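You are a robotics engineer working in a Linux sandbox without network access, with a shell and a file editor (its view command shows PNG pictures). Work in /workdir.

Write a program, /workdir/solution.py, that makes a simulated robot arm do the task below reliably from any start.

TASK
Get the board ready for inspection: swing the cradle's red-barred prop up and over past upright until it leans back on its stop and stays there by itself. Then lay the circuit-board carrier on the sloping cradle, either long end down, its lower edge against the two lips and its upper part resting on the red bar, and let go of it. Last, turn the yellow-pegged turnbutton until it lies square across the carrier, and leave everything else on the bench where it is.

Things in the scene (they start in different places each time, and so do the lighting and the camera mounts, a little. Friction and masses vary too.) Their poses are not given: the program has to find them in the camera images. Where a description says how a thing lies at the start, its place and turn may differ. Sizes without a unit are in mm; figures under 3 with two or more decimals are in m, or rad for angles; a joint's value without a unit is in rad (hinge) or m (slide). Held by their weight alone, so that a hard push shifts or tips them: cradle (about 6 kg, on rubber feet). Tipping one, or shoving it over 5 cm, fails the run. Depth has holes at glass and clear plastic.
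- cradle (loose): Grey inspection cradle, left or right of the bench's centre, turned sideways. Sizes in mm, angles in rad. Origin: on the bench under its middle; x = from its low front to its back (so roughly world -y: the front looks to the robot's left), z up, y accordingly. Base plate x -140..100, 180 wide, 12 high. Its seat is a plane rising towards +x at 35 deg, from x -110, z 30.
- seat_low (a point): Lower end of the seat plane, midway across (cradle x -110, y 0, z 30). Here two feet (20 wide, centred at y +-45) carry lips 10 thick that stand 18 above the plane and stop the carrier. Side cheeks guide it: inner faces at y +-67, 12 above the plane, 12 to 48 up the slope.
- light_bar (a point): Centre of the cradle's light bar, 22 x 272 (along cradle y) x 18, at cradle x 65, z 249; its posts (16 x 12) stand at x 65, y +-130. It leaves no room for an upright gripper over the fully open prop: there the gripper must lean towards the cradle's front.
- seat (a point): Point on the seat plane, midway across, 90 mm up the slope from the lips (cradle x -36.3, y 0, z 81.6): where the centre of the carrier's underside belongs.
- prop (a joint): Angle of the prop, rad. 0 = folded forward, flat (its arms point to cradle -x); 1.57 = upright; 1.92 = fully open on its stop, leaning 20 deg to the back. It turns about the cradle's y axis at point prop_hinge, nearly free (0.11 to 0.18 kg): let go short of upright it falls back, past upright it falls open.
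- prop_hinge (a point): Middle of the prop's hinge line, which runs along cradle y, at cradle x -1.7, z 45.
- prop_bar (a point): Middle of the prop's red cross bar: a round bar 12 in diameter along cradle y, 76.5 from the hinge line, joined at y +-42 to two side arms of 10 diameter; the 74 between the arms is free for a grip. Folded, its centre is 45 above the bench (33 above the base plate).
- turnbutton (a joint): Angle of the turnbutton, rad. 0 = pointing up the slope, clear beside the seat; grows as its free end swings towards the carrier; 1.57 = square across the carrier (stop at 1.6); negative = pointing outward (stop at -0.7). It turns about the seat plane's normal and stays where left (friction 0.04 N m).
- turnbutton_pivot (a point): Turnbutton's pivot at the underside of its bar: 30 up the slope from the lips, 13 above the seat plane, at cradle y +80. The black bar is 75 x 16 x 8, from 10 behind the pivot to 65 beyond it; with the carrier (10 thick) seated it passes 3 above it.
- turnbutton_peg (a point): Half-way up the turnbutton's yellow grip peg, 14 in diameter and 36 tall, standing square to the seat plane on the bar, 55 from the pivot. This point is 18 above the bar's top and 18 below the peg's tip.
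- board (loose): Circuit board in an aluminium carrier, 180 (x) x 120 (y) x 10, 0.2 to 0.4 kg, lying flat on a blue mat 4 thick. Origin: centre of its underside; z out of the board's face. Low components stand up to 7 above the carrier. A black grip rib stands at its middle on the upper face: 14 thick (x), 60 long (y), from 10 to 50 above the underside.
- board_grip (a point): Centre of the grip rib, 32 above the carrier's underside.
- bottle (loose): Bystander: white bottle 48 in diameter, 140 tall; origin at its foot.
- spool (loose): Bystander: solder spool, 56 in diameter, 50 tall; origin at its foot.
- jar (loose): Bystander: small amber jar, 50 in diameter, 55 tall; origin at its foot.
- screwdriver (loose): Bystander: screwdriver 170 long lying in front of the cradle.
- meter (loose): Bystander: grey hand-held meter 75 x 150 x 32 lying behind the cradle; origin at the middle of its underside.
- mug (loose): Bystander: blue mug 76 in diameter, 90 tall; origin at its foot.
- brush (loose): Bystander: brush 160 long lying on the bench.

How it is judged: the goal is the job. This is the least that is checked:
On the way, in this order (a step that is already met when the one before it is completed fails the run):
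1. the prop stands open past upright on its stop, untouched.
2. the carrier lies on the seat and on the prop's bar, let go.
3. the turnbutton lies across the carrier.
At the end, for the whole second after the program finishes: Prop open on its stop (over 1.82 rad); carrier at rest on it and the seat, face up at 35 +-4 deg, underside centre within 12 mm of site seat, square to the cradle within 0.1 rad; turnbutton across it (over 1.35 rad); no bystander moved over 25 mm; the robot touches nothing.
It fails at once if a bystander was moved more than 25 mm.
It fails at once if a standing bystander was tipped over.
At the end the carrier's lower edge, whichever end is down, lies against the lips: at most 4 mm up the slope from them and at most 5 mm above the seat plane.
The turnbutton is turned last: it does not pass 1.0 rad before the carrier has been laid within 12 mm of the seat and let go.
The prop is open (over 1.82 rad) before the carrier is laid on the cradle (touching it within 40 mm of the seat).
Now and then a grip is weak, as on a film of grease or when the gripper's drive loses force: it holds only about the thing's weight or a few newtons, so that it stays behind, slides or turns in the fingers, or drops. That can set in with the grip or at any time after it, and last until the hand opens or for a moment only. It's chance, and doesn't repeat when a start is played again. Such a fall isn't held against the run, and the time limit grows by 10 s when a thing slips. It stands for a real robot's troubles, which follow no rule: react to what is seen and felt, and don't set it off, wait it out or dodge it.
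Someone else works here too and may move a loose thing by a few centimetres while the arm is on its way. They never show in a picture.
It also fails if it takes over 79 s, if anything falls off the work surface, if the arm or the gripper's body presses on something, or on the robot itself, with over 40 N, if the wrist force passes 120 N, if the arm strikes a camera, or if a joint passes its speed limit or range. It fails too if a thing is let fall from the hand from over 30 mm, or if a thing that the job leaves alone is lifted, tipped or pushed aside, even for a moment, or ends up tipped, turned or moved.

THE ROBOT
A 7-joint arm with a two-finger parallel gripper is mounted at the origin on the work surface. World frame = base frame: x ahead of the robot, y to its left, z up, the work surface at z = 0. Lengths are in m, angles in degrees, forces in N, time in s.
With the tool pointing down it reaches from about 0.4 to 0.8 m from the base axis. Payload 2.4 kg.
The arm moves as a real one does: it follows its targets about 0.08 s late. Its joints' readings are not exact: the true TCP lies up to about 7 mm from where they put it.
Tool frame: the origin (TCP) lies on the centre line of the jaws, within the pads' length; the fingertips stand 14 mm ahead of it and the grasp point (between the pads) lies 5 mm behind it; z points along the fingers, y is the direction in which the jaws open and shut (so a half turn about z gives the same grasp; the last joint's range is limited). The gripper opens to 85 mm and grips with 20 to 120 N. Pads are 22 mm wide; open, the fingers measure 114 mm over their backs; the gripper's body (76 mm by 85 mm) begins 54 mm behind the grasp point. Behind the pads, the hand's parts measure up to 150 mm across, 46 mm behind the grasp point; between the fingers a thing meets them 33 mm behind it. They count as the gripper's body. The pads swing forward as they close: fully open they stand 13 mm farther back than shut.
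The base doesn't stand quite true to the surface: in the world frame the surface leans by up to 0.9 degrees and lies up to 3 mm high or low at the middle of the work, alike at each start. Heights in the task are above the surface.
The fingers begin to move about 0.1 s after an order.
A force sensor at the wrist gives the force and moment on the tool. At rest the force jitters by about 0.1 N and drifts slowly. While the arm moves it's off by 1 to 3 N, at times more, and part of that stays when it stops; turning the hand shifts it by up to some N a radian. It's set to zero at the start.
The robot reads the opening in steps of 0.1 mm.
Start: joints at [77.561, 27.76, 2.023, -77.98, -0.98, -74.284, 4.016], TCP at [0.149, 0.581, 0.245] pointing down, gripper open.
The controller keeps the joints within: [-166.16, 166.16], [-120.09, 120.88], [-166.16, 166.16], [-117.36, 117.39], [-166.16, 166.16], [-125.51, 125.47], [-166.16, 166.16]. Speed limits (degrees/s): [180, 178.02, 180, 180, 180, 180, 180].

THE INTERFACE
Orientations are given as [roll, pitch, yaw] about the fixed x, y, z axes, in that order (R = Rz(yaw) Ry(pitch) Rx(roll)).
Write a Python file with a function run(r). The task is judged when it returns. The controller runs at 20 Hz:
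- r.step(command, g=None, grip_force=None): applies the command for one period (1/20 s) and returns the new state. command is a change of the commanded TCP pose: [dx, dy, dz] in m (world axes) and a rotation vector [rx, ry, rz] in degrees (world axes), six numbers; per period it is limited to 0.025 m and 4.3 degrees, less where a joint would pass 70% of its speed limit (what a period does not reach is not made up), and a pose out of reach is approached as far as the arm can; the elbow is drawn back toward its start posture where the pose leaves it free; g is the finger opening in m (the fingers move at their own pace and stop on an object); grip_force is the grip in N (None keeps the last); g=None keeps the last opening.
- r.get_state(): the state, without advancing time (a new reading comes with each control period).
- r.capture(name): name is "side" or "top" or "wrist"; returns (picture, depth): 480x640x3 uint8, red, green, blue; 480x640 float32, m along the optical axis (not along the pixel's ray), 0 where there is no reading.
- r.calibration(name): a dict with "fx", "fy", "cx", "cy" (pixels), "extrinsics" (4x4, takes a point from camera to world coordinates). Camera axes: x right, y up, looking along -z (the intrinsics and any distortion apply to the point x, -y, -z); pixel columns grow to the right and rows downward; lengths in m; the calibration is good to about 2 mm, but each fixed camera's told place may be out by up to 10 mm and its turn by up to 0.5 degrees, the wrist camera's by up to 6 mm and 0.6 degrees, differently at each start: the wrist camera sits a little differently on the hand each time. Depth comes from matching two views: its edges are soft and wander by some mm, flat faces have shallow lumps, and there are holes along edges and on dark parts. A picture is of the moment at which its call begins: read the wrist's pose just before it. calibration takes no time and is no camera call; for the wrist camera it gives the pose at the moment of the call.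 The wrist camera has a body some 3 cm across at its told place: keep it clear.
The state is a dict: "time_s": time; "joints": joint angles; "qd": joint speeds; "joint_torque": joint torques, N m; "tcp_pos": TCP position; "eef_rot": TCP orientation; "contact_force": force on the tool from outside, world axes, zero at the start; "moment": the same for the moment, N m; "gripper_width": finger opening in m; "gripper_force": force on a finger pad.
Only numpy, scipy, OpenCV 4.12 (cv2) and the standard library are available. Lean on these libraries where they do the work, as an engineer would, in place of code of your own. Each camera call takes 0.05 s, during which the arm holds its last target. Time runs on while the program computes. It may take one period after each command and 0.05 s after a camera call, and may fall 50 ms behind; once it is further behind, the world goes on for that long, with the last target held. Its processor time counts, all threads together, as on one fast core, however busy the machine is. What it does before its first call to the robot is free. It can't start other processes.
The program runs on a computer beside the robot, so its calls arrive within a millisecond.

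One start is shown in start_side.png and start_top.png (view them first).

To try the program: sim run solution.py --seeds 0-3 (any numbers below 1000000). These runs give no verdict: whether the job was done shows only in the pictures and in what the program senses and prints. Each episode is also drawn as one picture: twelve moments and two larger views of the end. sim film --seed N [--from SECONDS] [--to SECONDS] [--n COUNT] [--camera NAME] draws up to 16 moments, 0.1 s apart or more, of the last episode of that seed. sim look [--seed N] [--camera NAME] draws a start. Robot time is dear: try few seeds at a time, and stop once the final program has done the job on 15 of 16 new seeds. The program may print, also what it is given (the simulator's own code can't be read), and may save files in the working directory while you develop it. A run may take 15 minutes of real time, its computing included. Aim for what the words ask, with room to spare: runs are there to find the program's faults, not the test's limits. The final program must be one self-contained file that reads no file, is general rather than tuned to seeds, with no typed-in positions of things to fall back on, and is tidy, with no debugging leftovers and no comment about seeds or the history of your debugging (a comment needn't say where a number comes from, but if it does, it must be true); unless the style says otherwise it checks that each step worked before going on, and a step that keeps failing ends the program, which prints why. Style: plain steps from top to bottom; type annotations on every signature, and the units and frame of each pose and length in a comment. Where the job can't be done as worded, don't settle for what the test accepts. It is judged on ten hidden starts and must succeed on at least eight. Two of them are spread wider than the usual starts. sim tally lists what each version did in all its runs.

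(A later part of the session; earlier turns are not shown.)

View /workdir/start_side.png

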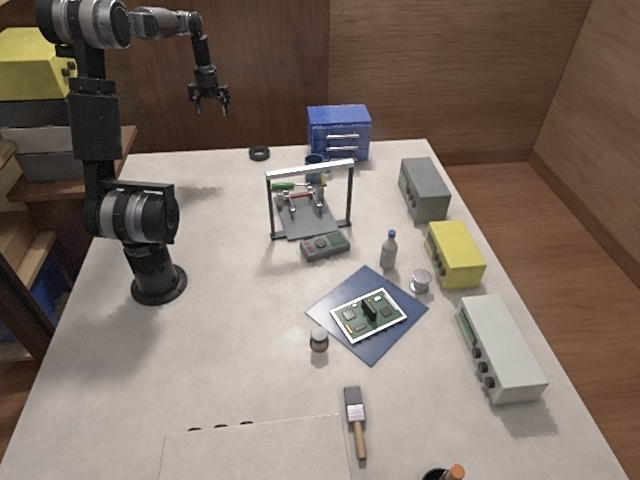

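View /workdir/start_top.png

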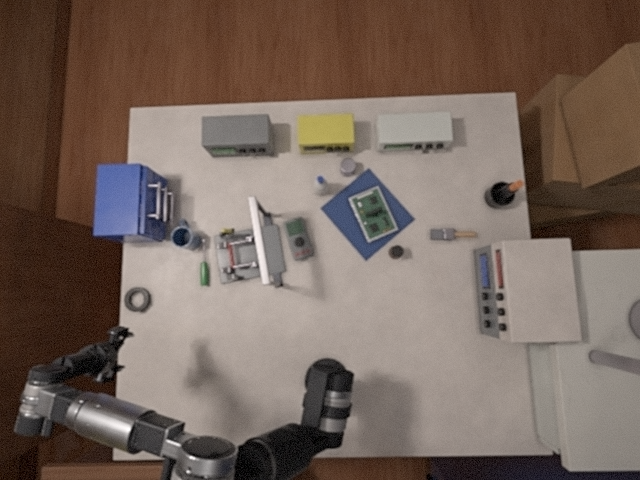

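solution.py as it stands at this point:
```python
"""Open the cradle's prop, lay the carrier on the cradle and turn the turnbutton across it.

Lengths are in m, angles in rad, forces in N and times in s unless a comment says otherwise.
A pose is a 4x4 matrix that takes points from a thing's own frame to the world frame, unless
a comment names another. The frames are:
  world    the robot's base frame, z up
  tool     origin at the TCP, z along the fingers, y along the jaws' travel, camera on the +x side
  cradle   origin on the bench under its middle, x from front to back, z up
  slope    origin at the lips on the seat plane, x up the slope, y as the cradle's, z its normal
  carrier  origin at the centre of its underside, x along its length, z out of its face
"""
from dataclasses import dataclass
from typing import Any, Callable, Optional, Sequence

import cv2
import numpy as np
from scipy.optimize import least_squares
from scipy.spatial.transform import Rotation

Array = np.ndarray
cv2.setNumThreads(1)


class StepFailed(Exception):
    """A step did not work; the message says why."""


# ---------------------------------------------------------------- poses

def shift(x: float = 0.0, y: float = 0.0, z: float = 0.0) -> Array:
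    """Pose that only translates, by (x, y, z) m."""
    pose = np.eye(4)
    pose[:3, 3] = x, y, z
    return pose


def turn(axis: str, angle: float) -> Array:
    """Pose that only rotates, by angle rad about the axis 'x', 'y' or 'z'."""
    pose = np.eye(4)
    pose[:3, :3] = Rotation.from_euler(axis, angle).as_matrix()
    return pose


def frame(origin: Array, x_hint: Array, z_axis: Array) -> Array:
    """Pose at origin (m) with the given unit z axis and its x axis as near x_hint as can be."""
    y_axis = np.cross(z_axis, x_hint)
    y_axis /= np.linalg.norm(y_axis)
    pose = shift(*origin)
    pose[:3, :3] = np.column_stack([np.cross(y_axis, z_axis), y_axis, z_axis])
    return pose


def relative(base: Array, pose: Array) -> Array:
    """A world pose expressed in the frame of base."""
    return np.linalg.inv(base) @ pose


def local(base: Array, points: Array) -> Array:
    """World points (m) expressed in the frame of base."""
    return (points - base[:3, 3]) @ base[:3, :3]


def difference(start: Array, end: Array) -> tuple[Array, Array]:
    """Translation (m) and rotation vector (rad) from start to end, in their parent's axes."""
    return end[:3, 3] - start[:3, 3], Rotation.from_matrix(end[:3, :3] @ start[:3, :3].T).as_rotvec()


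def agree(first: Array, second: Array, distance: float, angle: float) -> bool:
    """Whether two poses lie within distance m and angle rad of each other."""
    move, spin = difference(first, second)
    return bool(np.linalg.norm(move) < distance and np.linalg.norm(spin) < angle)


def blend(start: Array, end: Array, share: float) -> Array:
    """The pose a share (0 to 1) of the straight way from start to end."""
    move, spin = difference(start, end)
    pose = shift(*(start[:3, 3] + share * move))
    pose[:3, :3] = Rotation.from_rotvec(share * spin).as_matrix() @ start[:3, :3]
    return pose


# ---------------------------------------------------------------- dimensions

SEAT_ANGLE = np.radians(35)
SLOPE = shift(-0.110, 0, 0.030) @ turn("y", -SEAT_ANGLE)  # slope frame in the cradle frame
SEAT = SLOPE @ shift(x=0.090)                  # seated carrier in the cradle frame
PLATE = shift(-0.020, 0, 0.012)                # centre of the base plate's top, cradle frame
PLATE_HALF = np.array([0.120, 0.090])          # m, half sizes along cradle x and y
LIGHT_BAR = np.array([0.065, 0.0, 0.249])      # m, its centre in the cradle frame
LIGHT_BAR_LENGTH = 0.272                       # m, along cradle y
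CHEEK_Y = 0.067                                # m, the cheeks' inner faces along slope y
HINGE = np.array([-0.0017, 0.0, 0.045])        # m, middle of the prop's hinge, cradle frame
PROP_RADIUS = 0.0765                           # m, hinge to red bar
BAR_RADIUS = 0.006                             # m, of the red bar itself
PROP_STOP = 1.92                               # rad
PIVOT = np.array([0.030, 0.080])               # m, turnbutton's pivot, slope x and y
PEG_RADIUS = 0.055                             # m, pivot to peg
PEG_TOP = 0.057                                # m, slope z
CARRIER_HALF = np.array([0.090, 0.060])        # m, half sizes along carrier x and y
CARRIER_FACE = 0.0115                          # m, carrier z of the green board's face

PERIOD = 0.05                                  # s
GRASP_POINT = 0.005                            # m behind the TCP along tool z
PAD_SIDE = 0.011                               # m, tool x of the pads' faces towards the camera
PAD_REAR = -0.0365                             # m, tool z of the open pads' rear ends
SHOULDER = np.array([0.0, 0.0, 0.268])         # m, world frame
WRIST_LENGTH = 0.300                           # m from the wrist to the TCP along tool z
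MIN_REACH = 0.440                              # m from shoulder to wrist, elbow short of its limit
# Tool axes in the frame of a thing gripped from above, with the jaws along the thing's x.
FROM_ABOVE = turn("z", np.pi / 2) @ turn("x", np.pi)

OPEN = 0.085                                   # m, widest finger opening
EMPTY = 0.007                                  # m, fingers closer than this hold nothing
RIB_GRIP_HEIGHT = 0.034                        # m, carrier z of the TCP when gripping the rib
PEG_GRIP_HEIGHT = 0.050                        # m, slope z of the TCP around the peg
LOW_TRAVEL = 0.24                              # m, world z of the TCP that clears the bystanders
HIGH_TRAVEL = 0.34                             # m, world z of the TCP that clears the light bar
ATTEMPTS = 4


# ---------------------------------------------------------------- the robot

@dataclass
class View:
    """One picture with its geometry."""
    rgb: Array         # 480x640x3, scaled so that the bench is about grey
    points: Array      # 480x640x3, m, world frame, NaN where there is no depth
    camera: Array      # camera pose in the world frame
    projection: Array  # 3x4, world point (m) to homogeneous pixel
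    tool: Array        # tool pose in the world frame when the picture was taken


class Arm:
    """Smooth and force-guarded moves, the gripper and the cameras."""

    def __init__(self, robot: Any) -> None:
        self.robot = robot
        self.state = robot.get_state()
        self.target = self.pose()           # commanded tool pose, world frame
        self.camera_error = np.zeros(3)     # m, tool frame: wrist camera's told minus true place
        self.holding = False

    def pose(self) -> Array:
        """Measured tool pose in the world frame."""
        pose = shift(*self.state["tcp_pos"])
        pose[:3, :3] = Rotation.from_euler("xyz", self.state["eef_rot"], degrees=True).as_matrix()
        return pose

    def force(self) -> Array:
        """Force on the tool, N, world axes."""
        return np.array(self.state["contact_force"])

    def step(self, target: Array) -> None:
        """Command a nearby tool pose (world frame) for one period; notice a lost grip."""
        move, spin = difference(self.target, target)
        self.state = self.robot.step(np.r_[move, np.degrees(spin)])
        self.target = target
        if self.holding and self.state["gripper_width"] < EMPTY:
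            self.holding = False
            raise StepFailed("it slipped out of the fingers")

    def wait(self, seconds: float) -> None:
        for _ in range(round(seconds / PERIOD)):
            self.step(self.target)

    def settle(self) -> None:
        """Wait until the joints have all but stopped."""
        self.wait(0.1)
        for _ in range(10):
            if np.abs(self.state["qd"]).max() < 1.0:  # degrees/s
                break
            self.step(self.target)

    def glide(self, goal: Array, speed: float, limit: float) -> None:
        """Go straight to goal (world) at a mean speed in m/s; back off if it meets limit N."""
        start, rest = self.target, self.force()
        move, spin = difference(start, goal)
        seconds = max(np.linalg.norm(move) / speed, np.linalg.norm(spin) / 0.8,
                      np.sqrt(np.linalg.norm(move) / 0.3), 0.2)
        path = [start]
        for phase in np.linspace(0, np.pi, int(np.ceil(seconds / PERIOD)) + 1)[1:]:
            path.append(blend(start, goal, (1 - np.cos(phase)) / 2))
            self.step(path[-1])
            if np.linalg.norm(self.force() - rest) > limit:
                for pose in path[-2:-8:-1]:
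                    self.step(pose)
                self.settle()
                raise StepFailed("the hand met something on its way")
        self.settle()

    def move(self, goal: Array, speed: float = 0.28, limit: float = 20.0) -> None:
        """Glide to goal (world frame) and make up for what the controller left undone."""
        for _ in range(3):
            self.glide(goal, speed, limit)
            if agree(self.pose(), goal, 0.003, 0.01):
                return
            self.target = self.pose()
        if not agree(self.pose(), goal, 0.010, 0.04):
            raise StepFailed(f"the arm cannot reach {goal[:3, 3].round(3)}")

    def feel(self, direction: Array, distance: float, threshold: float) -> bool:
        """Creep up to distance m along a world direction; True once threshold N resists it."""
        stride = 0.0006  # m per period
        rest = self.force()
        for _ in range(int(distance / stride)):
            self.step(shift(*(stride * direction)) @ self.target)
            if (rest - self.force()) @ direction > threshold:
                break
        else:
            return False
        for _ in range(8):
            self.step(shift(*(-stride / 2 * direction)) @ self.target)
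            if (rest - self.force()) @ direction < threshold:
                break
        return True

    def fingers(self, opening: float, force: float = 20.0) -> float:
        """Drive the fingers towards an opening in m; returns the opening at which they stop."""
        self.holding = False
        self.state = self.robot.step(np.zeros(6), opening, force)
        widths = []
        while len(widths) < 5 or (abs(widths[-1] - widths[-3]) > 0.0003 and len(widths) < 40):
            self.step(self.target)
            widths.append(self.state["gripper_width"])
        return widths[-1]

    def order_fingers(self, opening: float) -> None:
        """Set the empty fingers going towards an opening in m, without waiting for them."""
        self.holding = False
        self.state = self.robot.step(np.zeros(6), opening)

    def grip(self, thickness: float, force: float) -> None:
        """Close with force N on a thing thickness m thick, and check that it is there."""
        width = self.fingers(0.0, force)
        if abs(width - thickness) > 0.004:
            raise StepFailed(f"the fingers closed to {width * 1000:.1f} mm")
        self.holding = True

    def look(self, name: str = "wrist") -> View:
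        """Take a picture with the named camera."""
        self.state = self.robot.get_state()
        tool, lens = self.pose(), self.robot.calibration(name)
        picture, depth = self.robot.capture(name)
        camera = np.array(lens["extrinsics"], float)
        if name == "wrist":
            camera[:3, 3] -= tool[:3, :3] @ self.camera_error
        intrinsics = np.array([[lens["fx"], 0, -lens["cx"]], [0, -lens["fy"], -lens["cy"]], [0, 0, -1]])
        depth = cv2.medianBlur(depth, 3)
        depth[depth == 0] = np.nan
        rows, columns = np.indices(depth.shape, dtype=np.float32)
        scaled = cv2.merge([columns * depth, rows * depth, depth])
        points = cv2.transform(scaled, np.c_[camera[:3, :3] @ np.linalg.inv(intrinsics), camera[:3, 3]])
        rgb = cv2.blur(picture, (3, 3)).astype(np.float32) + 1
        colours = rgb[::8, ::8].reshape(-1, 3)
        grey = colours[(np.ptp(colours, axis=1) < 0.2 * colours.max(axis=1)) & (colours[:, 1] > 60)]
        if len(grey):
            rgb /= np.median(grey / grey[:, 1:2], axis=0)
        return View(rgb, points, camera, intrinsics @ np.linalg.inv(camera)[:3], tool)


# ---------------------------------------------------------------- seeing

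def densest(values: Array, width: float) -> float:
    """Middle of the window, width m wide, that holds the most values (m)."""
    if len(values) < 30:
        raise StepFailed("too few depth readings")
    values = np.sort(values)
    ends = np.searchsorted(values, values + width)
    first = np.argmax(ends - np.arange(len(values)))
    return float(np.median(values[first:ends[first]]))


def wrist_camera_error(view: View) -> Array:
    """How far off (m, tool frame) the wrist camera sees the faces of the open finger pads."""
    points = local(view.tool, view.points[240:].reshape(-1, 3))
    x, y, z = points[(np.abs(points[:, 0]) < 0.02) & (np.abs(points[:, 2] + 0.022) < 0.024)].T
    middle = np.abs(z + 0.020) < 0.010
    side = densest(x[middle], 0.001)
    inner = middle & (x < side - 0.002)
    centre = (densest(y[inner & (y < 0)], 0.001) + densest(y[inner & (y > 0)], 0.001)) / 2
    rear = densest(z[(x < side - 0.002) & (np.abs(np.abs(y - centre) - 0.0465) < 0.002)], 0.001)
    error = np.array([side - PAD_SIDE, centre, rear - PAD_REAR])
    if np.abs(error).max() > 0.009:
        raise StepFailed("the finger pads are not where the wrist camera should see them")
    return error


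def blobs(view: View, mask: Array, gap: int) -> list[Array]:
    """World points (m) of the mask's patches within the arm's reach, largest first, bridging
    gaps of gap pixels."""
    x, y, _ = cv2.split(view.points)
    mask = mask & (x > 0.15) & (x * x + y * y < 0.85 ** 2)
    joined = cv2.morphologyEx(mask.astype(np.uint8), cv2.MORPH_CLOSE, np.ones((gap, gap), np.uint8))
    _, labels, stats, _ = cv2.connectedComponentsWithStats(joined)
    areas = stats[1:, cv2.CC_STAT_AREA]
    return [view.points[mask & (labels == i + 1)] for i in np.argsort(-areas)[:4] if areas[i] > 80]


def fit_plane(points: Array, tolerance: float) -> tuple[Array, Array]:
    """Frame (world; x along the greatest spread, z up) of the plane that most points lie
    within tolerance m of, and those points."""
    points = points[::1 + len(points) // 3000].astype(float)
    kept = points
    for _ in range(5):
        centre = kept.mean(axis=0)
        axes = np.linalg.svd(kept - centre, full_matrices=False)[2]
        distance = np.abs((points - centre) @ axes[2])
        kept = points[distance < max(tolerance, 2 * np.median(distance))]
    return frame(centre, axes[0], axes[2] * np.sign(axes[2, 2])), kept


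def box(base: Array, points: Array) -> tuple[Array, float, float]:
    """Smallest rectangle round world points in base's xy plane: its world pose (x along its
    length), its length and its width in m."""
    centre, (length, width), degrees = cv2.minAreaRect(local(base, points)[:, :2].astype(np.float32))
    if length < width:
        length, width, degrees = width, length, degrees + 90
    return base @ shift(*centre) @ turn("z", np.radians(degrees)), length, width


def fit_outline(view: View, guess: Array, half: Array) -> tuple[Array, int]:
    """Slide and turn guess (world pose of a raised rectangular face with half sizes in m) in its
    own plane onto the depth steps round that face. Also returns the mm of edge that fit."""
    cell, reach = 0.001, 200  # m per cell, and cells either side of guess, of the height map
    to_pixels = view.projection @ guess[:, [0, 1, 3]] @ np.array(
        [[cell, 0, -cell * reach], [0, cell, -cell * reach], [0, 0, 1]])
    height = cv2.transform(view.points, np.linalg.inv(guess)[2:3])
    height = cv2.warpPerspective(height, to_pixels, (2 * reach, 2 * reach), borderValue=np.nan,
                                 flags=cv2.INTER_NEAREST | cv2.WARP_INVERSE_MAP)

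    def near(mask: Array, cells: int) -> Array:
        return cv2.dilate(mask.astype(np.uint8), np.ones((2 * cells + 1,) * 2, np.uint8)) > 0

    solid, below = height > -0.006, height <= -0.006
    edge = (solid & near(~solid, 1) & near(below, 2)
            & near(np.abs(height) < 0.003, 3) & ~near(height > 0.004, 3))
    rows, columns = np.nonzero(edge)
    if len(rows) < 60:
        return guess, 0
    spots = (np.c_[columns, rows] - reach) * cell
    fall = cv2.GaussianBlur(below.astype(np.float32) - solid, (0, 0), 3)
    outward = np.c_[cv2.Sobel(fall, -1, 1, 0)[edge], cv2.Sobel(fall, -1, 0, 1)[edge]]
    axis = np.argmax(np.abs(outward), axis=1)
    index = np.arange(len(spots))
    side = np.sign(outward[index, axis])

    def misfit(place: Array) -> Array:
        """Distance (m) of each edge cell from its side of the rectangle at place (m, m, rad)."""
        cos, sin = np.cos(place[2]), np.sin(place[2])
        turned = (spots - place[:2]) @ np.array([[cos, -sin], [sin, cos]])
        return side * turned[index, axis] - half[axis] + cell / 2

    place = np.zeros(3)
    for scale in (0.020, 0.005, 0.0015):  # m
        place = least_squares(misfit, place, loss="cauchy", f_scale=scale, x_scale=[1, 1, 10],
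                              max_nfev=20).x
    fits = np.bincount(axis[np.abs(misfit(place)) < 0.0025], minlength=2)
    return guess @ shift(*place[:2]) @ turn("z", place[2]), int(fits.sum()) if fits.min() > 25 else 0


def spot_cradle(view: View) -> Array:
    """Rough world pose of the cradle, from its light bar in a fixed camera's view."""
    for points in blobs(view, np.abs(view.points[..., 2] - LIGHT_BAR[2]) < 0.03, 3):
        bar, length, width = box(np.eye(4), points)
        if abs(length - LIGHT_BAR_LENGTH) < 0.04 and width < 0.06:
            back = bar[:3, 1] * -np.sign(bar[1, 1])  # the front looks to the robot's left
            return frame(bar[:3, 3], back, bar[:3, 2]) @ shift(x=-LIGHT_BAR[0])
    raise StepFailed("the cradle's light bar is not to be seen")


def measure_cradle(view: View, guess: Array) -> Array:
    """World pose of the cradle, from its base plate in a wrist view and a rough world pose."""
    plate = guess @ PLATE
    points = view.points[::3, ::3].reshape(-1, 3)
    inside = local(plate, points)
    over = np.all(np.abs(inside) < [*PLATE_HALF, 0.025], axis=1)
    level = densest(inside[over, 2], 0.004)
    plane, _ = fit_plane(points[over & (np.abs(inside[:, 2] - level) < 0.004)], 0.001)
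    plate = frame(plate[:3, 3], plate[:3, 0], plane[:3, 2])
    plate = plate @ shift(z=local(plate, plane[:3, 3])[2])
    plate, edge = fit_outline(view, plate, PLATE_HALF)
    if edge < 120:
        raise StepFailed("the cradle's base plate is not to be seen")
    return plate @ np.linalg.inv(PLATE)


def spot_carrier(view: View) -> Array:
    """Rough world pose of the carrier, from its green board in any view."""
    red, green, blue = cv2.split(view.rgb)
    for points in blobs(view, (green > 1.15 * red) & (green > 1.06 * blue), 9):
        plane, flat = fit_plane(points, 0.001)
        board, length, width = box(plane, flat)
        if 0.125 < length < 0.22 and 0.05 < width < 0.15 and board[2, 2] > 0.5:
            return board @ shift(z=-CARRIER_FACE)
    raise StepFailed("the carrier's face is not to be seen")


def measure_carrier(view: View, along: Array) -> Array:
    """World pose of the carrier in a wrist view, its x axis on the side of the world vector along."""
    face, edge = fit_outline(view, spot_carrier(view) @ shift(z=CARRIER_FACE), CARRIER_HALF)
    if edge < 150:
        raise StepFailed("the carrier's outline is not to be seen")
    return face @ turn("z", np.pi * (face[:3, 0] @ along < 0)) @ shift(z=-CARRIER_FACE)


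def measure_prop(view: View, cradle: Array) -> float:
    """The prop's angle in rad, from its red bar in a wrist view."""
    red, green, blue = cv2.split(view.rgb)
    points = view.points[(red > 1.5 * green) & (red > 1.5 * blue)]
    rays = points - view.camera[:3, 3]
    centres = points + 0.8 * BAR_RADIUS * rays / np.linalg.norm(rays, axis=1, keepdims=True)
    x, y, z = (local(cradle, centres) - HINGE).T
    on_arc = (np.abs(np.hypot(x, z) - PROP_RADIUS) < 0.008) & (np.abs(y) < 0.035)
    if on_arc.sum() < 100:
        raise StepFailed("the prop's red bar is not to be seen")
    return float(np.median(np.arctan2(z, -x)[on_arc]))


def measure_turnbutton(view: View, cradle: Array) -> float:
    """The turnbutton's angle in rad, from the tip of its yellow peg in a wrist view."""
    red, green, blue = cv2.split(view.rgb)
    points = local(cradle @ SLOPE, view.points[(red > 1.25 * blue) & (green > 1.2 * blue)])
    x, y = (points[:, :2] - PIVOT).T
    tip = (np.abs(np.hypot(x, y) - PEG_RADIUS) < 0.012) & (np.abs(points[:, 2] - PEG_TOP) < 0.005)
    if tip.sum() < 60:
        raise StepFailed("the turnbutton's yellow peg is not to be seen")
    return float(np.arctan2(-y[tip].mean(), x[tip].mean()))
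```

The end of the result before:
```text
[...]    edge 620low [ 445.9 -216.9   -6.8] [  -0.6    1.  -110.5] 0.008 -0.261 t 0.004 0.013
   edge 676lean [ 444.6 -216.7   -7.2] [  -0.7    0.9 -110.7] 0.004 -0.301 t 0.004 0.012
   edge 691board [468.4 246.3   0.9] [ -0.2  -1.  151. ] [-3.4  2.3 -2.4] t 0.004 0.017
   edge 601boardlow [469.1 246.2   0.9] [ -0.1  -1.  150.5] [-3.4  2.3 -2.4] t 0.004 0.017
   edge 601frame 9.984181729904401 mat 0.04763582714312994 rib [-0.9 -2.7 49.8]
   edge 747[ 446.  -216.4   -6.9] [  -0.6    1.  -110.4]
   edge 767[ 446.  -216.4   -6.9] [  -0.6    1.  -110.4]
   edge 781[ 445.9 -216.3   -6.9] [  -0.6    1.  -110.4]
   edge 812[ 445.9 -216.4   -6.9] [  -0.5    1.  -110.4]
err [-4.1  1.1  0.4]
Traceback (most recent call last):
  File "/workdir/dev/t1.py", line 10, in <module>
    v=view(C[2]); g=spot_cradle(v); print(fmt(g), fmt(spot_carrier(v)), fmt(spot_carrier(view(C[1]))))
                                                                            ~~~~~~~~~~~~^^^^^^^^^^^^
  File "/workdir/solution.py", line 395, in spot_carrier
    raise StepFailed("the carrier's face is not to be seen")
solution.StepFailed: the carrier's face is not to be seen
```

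```bash
cd /workdir; cat >> solution.py <<'E'


# ---------------------------------------------------------------- getting about

@dataclass
class Scene:
    """What was last seen."""
    cradle: Array            # world pose
    carrier: Array           # world pose where it last lay
    prop: float = 0.0        # rad
    turnbutton: float = 0.0  # rad


def in_reach(tool: Array) -> bool:
    """Whether a world tool pose keeps the wrist far enough from the shoulder for the elbow."""
    return bool(np.linalg.norm(tool[:3, 3] - WRIST_LENGTH * tool[:3, 2] - SHOULDER) > MIN_REACH)


def clears_light_bar(tool: Array, cradle: Array) -> bool:
    """Whether the hand at a world tool pose is clear of the light bar and its posts."""
    corners = LIGHT_BAR * [[1, 1, 0], [1, 1, 1], [1, 1, 1], [1, 1, 0]]
    corners[:, 1] = -0.130, -0.130, 0.130, 0.130
    arch = np.linspace(corners[:-1], corners[1:], 20).reshape(-1, 3)
    x, y, z = local(relative(cradle, tool), arch).T
    hand = (z < 0) & (np.hypot(x, y) < 0.075)
    camera = (z < -0.080) & (np.hypot(x - 0.073, y - 0.020) < 0.040)
    return not np.any(hand | camera)


def least_tilt(tools: Sequence[Array], cradle: Array) -> Array:
    """Smallest turn about the jaws' axis (tool frame) that makes all the world tool poses
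    reachable and clear of the light bar."""
    for degrees in sorted(range(-25, 26, 5), key=abs):
        tilt = turn("y", np.radians(degrees))
        if all(in_reach(tool @ tilt) and clears_light_bar(tool @ tilt, cradle) for tool in tools):
            return tilt
    raise StepFailed("no pose of the hand reaches it")


def travel(arm: Arm, cradle: Array, goal: Array) -> None:
    """Go to a world tool pose: up, across with the tool upright, and down."""
    ends = np.array([local(cradle, pose[:3, 3]) for pose in (arm.target, goal)])
    over_seat = (ends[:, 0] > -0.130) & (ends[:, 0] < LIGHT_BAR[0]) & (np.abs(ends[:, 1]) < 0.15)
    ends[over_seat & (ends[:, 2] < HIGH_TRAVEL - 0.02), 0] = -0.130  # in front of the light bar
    if np.linalg.norm(ends[0, :2] - ends[1, :2]) > 0.06 or not agree(arm.target, goal, 0.3, 0.8):
        near_bar = np.all(np.abs(np.linspace(*ends, 30) - LIGHT_BAR) < [0.16, 0.30, np.inf], axis=1)
        ends[:, 2] = HIGH_TRAVEL if near_bar.any() else LOW_TRAVEL
        for end, pose in zip(ends, (arm.target, goal)):
            arm.move(frame((cradle @ shift(*end))[:3, 3], pose[:3, 0], np.array([0.0, 0.0, -1.0])))
    arm.move(goal)


def back_off(arm: Arm, distance: float) -> None:
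    """Draw the hand back by distance m along its fingers."""
    arm.move(arm.target @ shift(z=-distance), speed=0.15, limit=30.0)


def survey_cradle(arm: Arm, scene: Scene, viewpoint: Array) -> View:
    """Look at the cradle from viewpoint (tool pose, cradle frame), following it if it was moved."""
    for _ in range(ATTEMPTS):
        goal = scene.cradle @ viewpoint
        travel(arm, scene.cradle, goal @ least_tilt([goal], scene.cradle))
        view, expected = arm.look(), scene.cradle
        scene.cradle = measure_cradle(view, expected)
        if agree(scene.cradle, expected, 0.015, 0.08):
            return view
    raise StepFailed("the cradle does not stay put")


# ---------------------------------------------------------------- the prop

def prop_grip(angle: float) -> Array:
    """Tool pose (cradle frame) on the red bar at a prop angle in rad; it leans further to the
    front as the prop opens, so as to pass the light bar."""
    bar = HINGE + PROP_RADIUS * np.array([-np.cos(angle), 0, np.sin(angle)])
    lean = SEAT_ANGLE * np.clip(angle / 1.4, 0, 1)
    return shift(*bar) @ turn("y", -lean) @ FROM_ABOVE @ shift(z=GRASP_POINT)


def swing_prop(arm: Arm, cradle: Array, start: float, tilt: Array) -> None:
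    """Lead the gripped bar from start (rad) to just short of its stop, yielding to side loads.
    tilt is the hand's turn about the jaws' axis, in the tool frame."""
    rest, give = arm.force(), np.zeros(3)  # N and m, world axes
    for phase in np.linspace(0, np.pi, 56)[1:]:
        angle = start + (PROP_STOP - 0.05 - start) * (1 - np.cos(phase)) / 2
        arm.step(shift(*give) @ cradle @ prop_grip(angle) @ tilt)
        ahead = cradle[:3, :3] @ [np.sin(angle), 0, np.cos(angle)]
        load = arm.force() - rest
        if np.linalg.norm(load) > 30 or (angle > 1.75 and load @ ahead < -15):
            break
        load -= (load @ ahead) * ahead
        give += np.clip(0.00004 * (load - np.clip(load, -2, 2)), -0.0005, 0.0005)
    arm.settle()


def open_prop(arm: Arm, scene: Scene) -> None:
    """Grip the red bar, swing the prop on to its stop, let go and see that it stays there."""
    arm.order_fingers(0.040)
    view = survey_cradle(arm, scene, shift(-0.100, 0, 0.170) @ turn("y", -0.2) @ FROM_ABOVE)
    scene.prop = measure_prop(view, scene.cradle)
    if scene.prop < PROP_STOP - 0.08:
        tilt = least_tilt([scene.cradle @ prop_grip(angle)
                           for angle in np.linspace(scene.prop, PROP_STOP, 6)], scene.cradle)
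        survey_cradle(arm, scene, prop_grip(scene.prop) @ tilt @ shift(z=-0.070))
        arm.move(scene.cradle @ prop_grip(scene.prop) @ tilt, speed=0.07, limit=8.0)
        arm.grip(2 * BAR_RADIUS, 25.0)
        swing_prop(arm, scene.cradle, scene.prop, tilt)
        arm.fingers(0.040)
        back_off(arm, 0.060)
    view = survey_cradle(arm, scene, SEAT @ shift(z=0.150) @ FROM_ABOVE)
    scene.prop = measure_prop(view, scene.cradle)
    scene.turnbutton = measure_turnbutton(view, scene.cradle)
    if scene.prop < PROP_STOP - 0.08:
        raise StepFailed(f"the prop stands at {scene.prop:.2f} rad")


# ---------------------------------------------------------------- the carrier

def find_carrier(arm: Arm, scene: Scene) -> None:
    """Find a carrier that has left the fingers or is not where it was, with any camera."""
    for name in ("wrist", "top", "side"):
        try:
            scene.carrier = spot_carrier(arm.look(name))
            return
        except StepFailed:
            continue


def held_carrier(arm: Arm, view: View) -> Array:
    """Pose of the held carrier in the tool frame, its x axis along tool +y."""
    return relative(view.tool, measure_carrier(view, view.tool[:3, 1]))


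def pick_up_carrier(arm: Arm, scene: Scene) -> None:
    """Grip the carrier by its rib and lift it; if it slides in the fingers, put it back."""
    rib = shift(z=RIB_GRIP_HEIGHT) @ FROM_ABOVE
    if scene.carrier[:2, 1] @ scene.carrier[:2, 3] < 0:  # camera on the side away from the base
        scene.carrier = scene.carrier @ turn("z", np.pi)
    arm.order_fingers(0.046)
    for height in (0.150, 0.070, 0.070, 0.070):  # m, of the hand above its grip
        grip = rib @ least_tilt([scene.carrier @ rib, scene.cradle @ SEAT @ rib], scene.cradle)
        travel(arm, scene.cradle, scene.carrier @ grip @ shift(z=-height))
        expected = scene.carrier
        scene.carrier = measure_carrier(arm.look(), expected[:3, 0])
        if height < 0.1 and agree(scene.carrier, expected, 0.006, 0.08):
            break
    else:
        raise StepFailed("the carrier does not stay put")
    arm.move(scene.carrier @ grip, speed=0.07, limit=8.0)
    arm.grip(0.014, 60.0)
    gripped = held = held_carrier(arm, arm.look())
    lying = arm.target @ gripped
    for height in (0.015, 0.090):  # m, along carrier z
        arm.move(lying @ shift(z=height) @ np.linalg.inv(held), speed=0.15)
        held = held_carrier(arm, arm.look())
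        if not agree(held, gripped, 0.004, 0.07):
            arm.move(lying @ shift(z=0.004) @ np.linalg.inv(held), speed=0.10)
            arm.feel(-lying[:3, 2], 0.006, 3.0)
            arm.fingers(0.046)
            raise StepFailed("the carrier slid in the fingers")


def seat_carrier(arm: Arm, scene: Scene) -> None:
    """Bring the held carrier over the seat, feel for the lips and the seat, and let go."""
    held = held_carrier(arm, arm.look())
    # Held off to one side, the carrier leaves the wrist camera a view of the base plate.
    view = survey_cradle(arm, scene, SEAT @ shift(0, -0.030, 0.090) @ np.linalg.inv(held))
    scene.turnbutton = measure_turnbutton(view, scene.cradle)
    button_edge = PIVOT[1] - 0.065 * np.sin(scene.turnbutton) - 0.008  # m, slope y
    seat = scene.cradle @ SEAT @ shift(y=(min(button_edge, CHEEK_Y) - CHEEK_Y) / 2)
    held = held_carrier(arm, view)
    arm.move(seat @ shift(0.008, 0, 0.035) @ np.linalg.inv(held), speed=0.12, limit=8.0)
    held = held_carrier(arm, arm.look())
    arm.move(seat @ shift(0.008, 0, 0.005) @ np.linalg.inv(held), speed=0.035, limit=6.0)
    if not arm.feel(-seat[:3, 0], 0.016, 2.5):
        raise StepFailed("the lips were not felt")
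    if not arm.feel(-seat[:3, 2], 0.012, 4.0):
        raise StepFailed("the seat was not felt")
    arm.fingers(0.040)
    scene.carrier = seat
    back_off(arm, 0.060)


def check_carrier(arm: Arm, scene: Scene) -> None:
    """See that the carrier lies flat and square on the seat, against the lips."""
    view = survey_cradle(arm, scene, SEAT @ shift(-0.020, 0, 0.150) @ FROM_ABOVE)
    scene.carrier = measure_carrier(view, scene.cradle[:3, 0])
    scene.turnbutton = measure_turnbutton(view, scene.cradle)
    offset, skew = difference(np.eye(4), relative(scene.cradle @ SEAT, scene.carrier))
    if np.any(np.abs(offset) > [0.003, 0.008, 0.003]) or np.linalg.norm(skew) > 0.05:
        raise StepFailed(f"the carrier lies {np.round(offset * 1000, 1)} mm and "
                         f"{np.linalg.norm(skew):.2f} rad off its seat")


def lay_carrier(arm: Arm, scene: Scene) -> None:
    """Take the carrier from wherever it lies to the cradle's seat."""
    if not arm.holding:
        find_carrier(arm, scene)
        pick_up_carrier(arm, scene)
    seat_carrier(arm, scene)
    check_carrier(arm, scene)


# ---------------------------------------------------------------- the turnbutton

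def peg_grip(angle: float) -> Array:
    """Tool pose (cradle frame) round the peg at a turnbutton angle in rad. The jaws turn half
    as far as the button and sit a little inward, which keeps the fingers off the carrier's rib."""
    x, y = PIVOT + (PEG_RADIUS - 0.002) * np.array([np.cos(angle), -np.sin(angle)])
    return SLOPE @ shift(x, y, PEG_GRIP_HEIGHT) @ turn("z", 3 * np.pi / 8 - angle / 2) @ FROM_ABOVE


def set_turnbutton(arm: Arm, scene: Scene, goal: float) -> None:
    """Lead the peg, loose between the fingers, round to goal (rad) and see that it got there."""
    play = 0.004  # m, by which the fingers stay wider than the peg
    tilt = least_tilt([scene.cradle @ peg_grip(angle)
                       for angle in np.linspace(scene.turnbutton, goal, 6)], scene.cradle)
    arm.order_fingers(0.036)
    view = survey_cradle(arm, scene, peg_grip(scene.turnbutton) @ tilt @ shift(z=-0.070))
    start = measure_turnbutton(view, scene.cradle)
    arm.move(scene.cradle @ peg_grip(start) @ tilt @ shift(z=-0.035), speed=0.12, limit=8.0)
    arm.move(scene.cradle @ peg_grip(start) @ tilt, speed=0.05, limit=8.0)
    arm.fingers(0.014 + play)
    end = goal + np.sign(goal - start) * play / 2 / PEG_RADIUS
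    rest = arm.force()
    for phase in np.linspace(0, np.pi, 56)[1:]:
        arm.step(scene.cradle @ peg_grip(start + (end - start) * (1 - np.cos(phase)) / 2) @ tilt)
        if np.linalg.norm(arm.force() - rest) > 10:
            break
    arm.settle()
    arm.fingers(0.032)
    back_off(arm, 0.050)
    view = survey_cradle(arm, scene, SEAT @ shift(-0.020, 0, 0.150) @ FROM_ABOVE)
    scene.turnbutton = measure_turnbutton(view, scene.cradle)
    if abs(scene.turnbutton - goal) > 0.08:
        raise StepFailed(f"the turnbutton stands at {scene.turnbutton:.2f} rad")


# ---------------------------------------------------------------- the job

def attempt(arm: Arm, name: str, step: Callable[[], None]) -> None:
    """Do a step; when it fails, get clear and do it again, up to ATTEMPTS times."""
    for _ in range(ATTEMPTS):
        try:
            step()
            print(f"{arm.state['time_s']:.1f} s: {name}: done")
            return
        except StepFailed as why:
            print(f"{arm.state['time_s']:.1f} s: {name}: {why}")
        arm.settle()
        if not arm.holding:
            arm.fingers(0.040)
        if arm.target[2, 3] < LOW_TRAVEL - 0.04:
            back_off(arm, 0.060)
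    raise StepFailed(f"could not {name}")


def run(r: Any) -> None:
    arm = Arm(r)
    try:
        arm.camera_error = wrist_camera_error(arm.look())
        overview = arm.look("top")
        scene = Scene(spot_cradle(overview), spot_carrier(overview))
        attempt(arm, "open the prop", lambda: open_prop(arm, scene))
        if scene.turnbutton > 0.2:  # rad; its tip would be in the carrier's way
            attempt(arm, "clear the turnbutton", lambda: set_turnbutton(arm, scene, -0.1))
        attempt(arm, "lay the carrier", lambda: lay_carrier(arm, scene))
        attempt(arm, "turn the turnbutton", lambda: set_turnbutton(arm, scene, np.pi / 2))
        check_carrier(arm, scene)
        print(f"finished, with the turnbutton at {scene.turnbutton:.2f} rad")
    except StepFailed as why:
        print(f"stopped: {why}")
E
cat > dev/wrap.py <<'E'

# ---- dev logging
import pickle as _pk, time as _tm, sys as _sys
_run=run
class _Proxy:
    def __init__(s,r): s.r=r; s.S=[]; s.C=[]; s.cal={}
    def step(s,c,g=None,f=None):
        st=s.r.step(c,g,f); fr=_sys._getframe(1); names=[]
        while fr and fr.f_code.co_name!='run': names.append(fr.f_code.co_name); fr=fr.f_back
        s.S.append((names[::-1],st)); return st
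    def get_state(s): return s.r.get_state()
    def calibration(s,n): s.cal=s.r.calibration(n); return s.cal
    def capture(s,n):
        st=s.r.get_state(); im,de=s.r.capture(n); s.C.append((_sys._getframe(3).f_code.co_name,n,st,s.cal,im,de)); return im,de
_notes=[]
def _fmt(T): return f"{(T[:3,3]*1e3).round(1)} {Rotation.from_matrix(T[:3,:3]).as_euler('xyz',degrees=True).round(1)}"
def _trace(name):
    f=globals()[name]
    def g(*a):
        o=f(*a); _notes.append((_P.S[-1][1]['time_s'] if _P.S else 0,name,_fmt(o) if np.ndim(o)==2 else np.round(o,4))); return o
    globals()[name]=g
for _n in ['measure_cradle','measure_carrier','held_carrier','measure_prop','measure_turnbutton','wrist_camera_error','spot_cradle']: _trace(_n)
_cc=check_carrier
def check_carrier(arm,scene):
    try: _cc(arm,scene)
    finally: print('   seat err',_fmt(relative(scene.cradle@SEAT,scene.carrier)),'prop',round(scene.prop,3))
def run(r):
    global _P
    np.set_printoptions(suppress=True)
    _P=_Proxy(r)
    try: _run(_P)
    finally:
        fn=f'/workdir/data/run_{_tm.time_ns()}.pkl'; print(fn)
        _pk.dump({'s':_P.S,'c':_P.C,'n':_notes},open(fn,'wb'))
E
cat > dev/go.sh <<'E'
cd /workdir; cat solution.py $2 dev/wrap.py > dev/run.py; sim run dev/run.py --seeds $1
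E
cat > dev/show.py <<'E'
import pickle,sys,numpy as np,itertools,cv2
np.set_printoptions(precision=1,suppress=True,linewidth=170)
L=pickle.load(open(sys.argv[1],'rb')); ev=[(t+.001,f'      {n} {o}') for t,n,o in L['n']]
key=lambda e:'/'.join(n for n in e[0] if n not in('attempt','<lambda>','step','wait','settle','glide'))
for k,g in itertools.groupby(L['s'],key):
    g=[e[1] for e in g]; F=np.array([s['contact_force'] for s in g]); 
    ev.append((g[0]['time_s'],f"{g[0]['time_s']:.1f}-{g[-1]['time_s']:.1f} {k} dF {np.linalg.norm(F-F[0],axis=1).max():.1f} F {F[-1]} w {g[-1]['gripper_width']*1e3:.1f} gf {g[-1]['gripper_force']:.0f} p {g[-1]['tcp_pos']*1e3}"))
for t,s in sorted(ev,key=lambda e:e[0]): print(s)
Q=np.array([e[1]['joints'] for e in L['s']]); print(Q.min(0),Q.max(0))
I=[cv2.putText(cv2.resize(c[4][...,::-1],(480,360),interpolation=cv2.INTER_AREA),f"{c[2]['time_s']:.1f} {c[0]}",(5,20),0,.6,(0,255,255),2) for c in L['c']]
while len(I)%4: I.append(I[0]*0)
cv2.imwrite('/workdir/pics/caps.png',np.vstack([np.hstack(I[i:i+4]) for i in range(0,len(I),4)]))
E
bash dev/go.sh 1; python3 dev/show.py $(ls data/run_* | tail -1)
```

View /workdir/pics/caps.png

```text
seed 1: ran (32.5 s)
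  peaks (forces smoothed over 0.04 s; joint_speed as a share of its limit): {'wrist_N': 15.77, 'joint_speed': 0.28}
  printed:
    10.9 s: open the prop: done
    26.4 s: lay the carrier: the carrier's face is not to be seen
    29.1 s: lay the carrier: the carrier's face is not to be seen
    30.4 s: lay the carrier: the carrier's face is not to be seen
    31.1 s: lay the carrier: the carrier's face is not to be seen
    stopped: could not lay the carrier
    /workdir/data/run_1799220561928704117.pkl
seed 1 drawn, picture: /workdir/pics/film_8_1.png
1 run
      wrist_camera_error [-0. -0. -0.]
      spot_cradle [401.5 293.7   0. ] [  0.    0.  -70.4]
0.1-0.1 open_prop/order_fingers dF 0.0 F [ 0.  0. -0.] w 85.4 gf 0 p [148.7 580.9 244.3]
0.2-4.6 open_prop/survey_cradle/travel/move dF 3.0 F [-0.8 -0.2 -0.1] w 40.0 gf 0 p [378.5 360.  109.2]
      measure_cradle [403.7 285.5  -3.2] [ -0.4   0.5 -70.4]
      measure_prop 0.0063
      measure_cradle [404.1 286.1  -3. ] [ -0.4   0.6 -70.5]
4.7-5.8 open_prop/move dF 0.9 F [-0.9  0.1  0.1] w 40.0 gf 0 p [378.4 359.8  39. ]
5.8-6.2 open_prop/grip/fingers dF 17.6 F [ 0.1 -3.5 -0.8] w 10.9 gf 25 p [378.7 358.5  38.8]
6.2-9.1 open_prop/swing_prop dF 22.0 F [-4.2  4.4 -2.8] w 10.9 gf 26 p [412.3 263.4 114.8]
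9.1-9.5 open_prop/fingers dF 5.5 F [-1.1  0.5  0.2] w 40.0 gf 0 p [412.5 263.5 115.2]
9.6-10.1 open_prop/back_off/move dF 1.9 F [-1.   0.6  0.5] w 40.0 gf 0 p [401.7 296.1 165.4]
10.2-10.9 open_prop/survey_cradle/travel/move dF 2.3 F [-1.1  0.6  0.5] w 40.0 gf 0 p [364.9 401.2 203.4]
      measure_cradle [402.8 284.8  -3.4] [ -0.5   0.5 -70.5]
      measure_prop 1.9255
      measure_turnbutton 0.1262
11.1-11.1 lay_carrier/pick_up_carrier/order_fingers dF 0.0 F [-1.1  0.6  0.4] w 40.0 gf 0 p [364.9 400.8 203.2]
11.1-17.8 lay_carrier/pick_up_carrier/travel/move dF 2.2 F [-1.6  1.5 -0.1] w 46.0 gf 0 p [ 521.  -101.2  103.9]
      measure_carrier [ 520.6 -100.    -1.1] [  -0.9    0.1 -169.6]
      measure_carrier [ 520.9 -100.7   -1. ] [  -0.9    0.1 -169.7]
17.9-19.4 lay_carrier/pick_up_carrier/move dF 0.8 F [-1.5  1.4 -0. ] w 46.0 gf 0 p [ 521.  -100.8   33.7]
19.4-19.8 lay_carrier/pick_up_carrier/grip/fingers dF 1.9 F [-1.6  1.3  1.9] w 13.1 gf 61 p [ 521.2 -100.8   34.1]
      measure_carrier [ 522.1 -100.8   -1. ] [  -0.9    0.1 -169.5]
      held_carrier [ 0.6 -0.8 35.1] [179.9   0.   89.8]
19.9-21.0 lay_carrier/pick_up_carrier/move dF 3.9 F [-1.4  1.6 -3. ] w 13.1 gf 60 p [ 521.6 -102.4  125.1]
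      measure_carrier [ 523.  -100.9   14.8] [  -0.8    0.3 -169.6]
      held_carrier [ 0.4 -1.4 35.1] [179.9  -0.1  89.9]
      measure_carrier [ 523.5 -101.9   90. ] [  -0.9    0.2 -169.6]
      held_carrier [ 0.3 -1.9 35.1] [179.9  -0.1  90. ]
      measure_carrier [ 523.2 -102.4   89.8] [  -0.9    0.2 -169.5]
      held_carrier [ 0.4 -1.7 35.1] [179.9  -0.   89.9]
21.1-26.4 lay_carrier/seat_carrier/survey_cradle/travel/move dF 3.4 F [-1.   0.3 -2.9] w 13.1 gf 60 p [340.8 374.5 184.7]
      measure_cradle [402.2 284.2  -3.2] [ -0.6   0.4 -70.6]
      measure_turnbutton 0.1223
26.4-27.0  dF 0.3 F [-0.9  0.3 -2.7] w 13.1 gf 60 p [340.6 374.5 183.7]
27.1-28.1 back_off/move dF 2.1 F [-0.9  0.6 -2.8] w 13.1 gf 60 p [329.3 406.3 233. ]
      measure_carrier [335.7 389.  203.1] [ -0.5 -34.5 -70.2]
      held_carrier [ 0.4 -1.9 35.1] [179.9  -0.1  90. ]
28.1-29.1 lay_carrier/seat_carrier/survey_cradle/travel/move dF 2.0 F [-1.   0.6 -2.8] w 13.1 gf 60 p [340.4 374.2 184. ]
      measure_cradle [402.2 284.3  -3.3] [ -0.6   0.4 -70.6]
      measure_turnbutton 0.1213
29.2-29.8  dF 0.2 F [-1.1  0.5 -2.7] w 13.1 gf 60 p [340.4 374.3 184. ]
29.9-30.4 back_off/move dF 2.7 F [-0.9  0.7 -2.6] w 13.1 gf 60 p [329.5 407.7 233.3]
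30.5-31.2  dF 0.3 F [-1.   0.6 -2.7] w 13.1 gf 60 p [329.1 406.1 233.3]
[  -5.5    4.5  -24.6 -102.1  -27.3  -93.2    4. ] [ 77.6  39.5  20.5 -76.5   8.6 -43.9  71.6]
```

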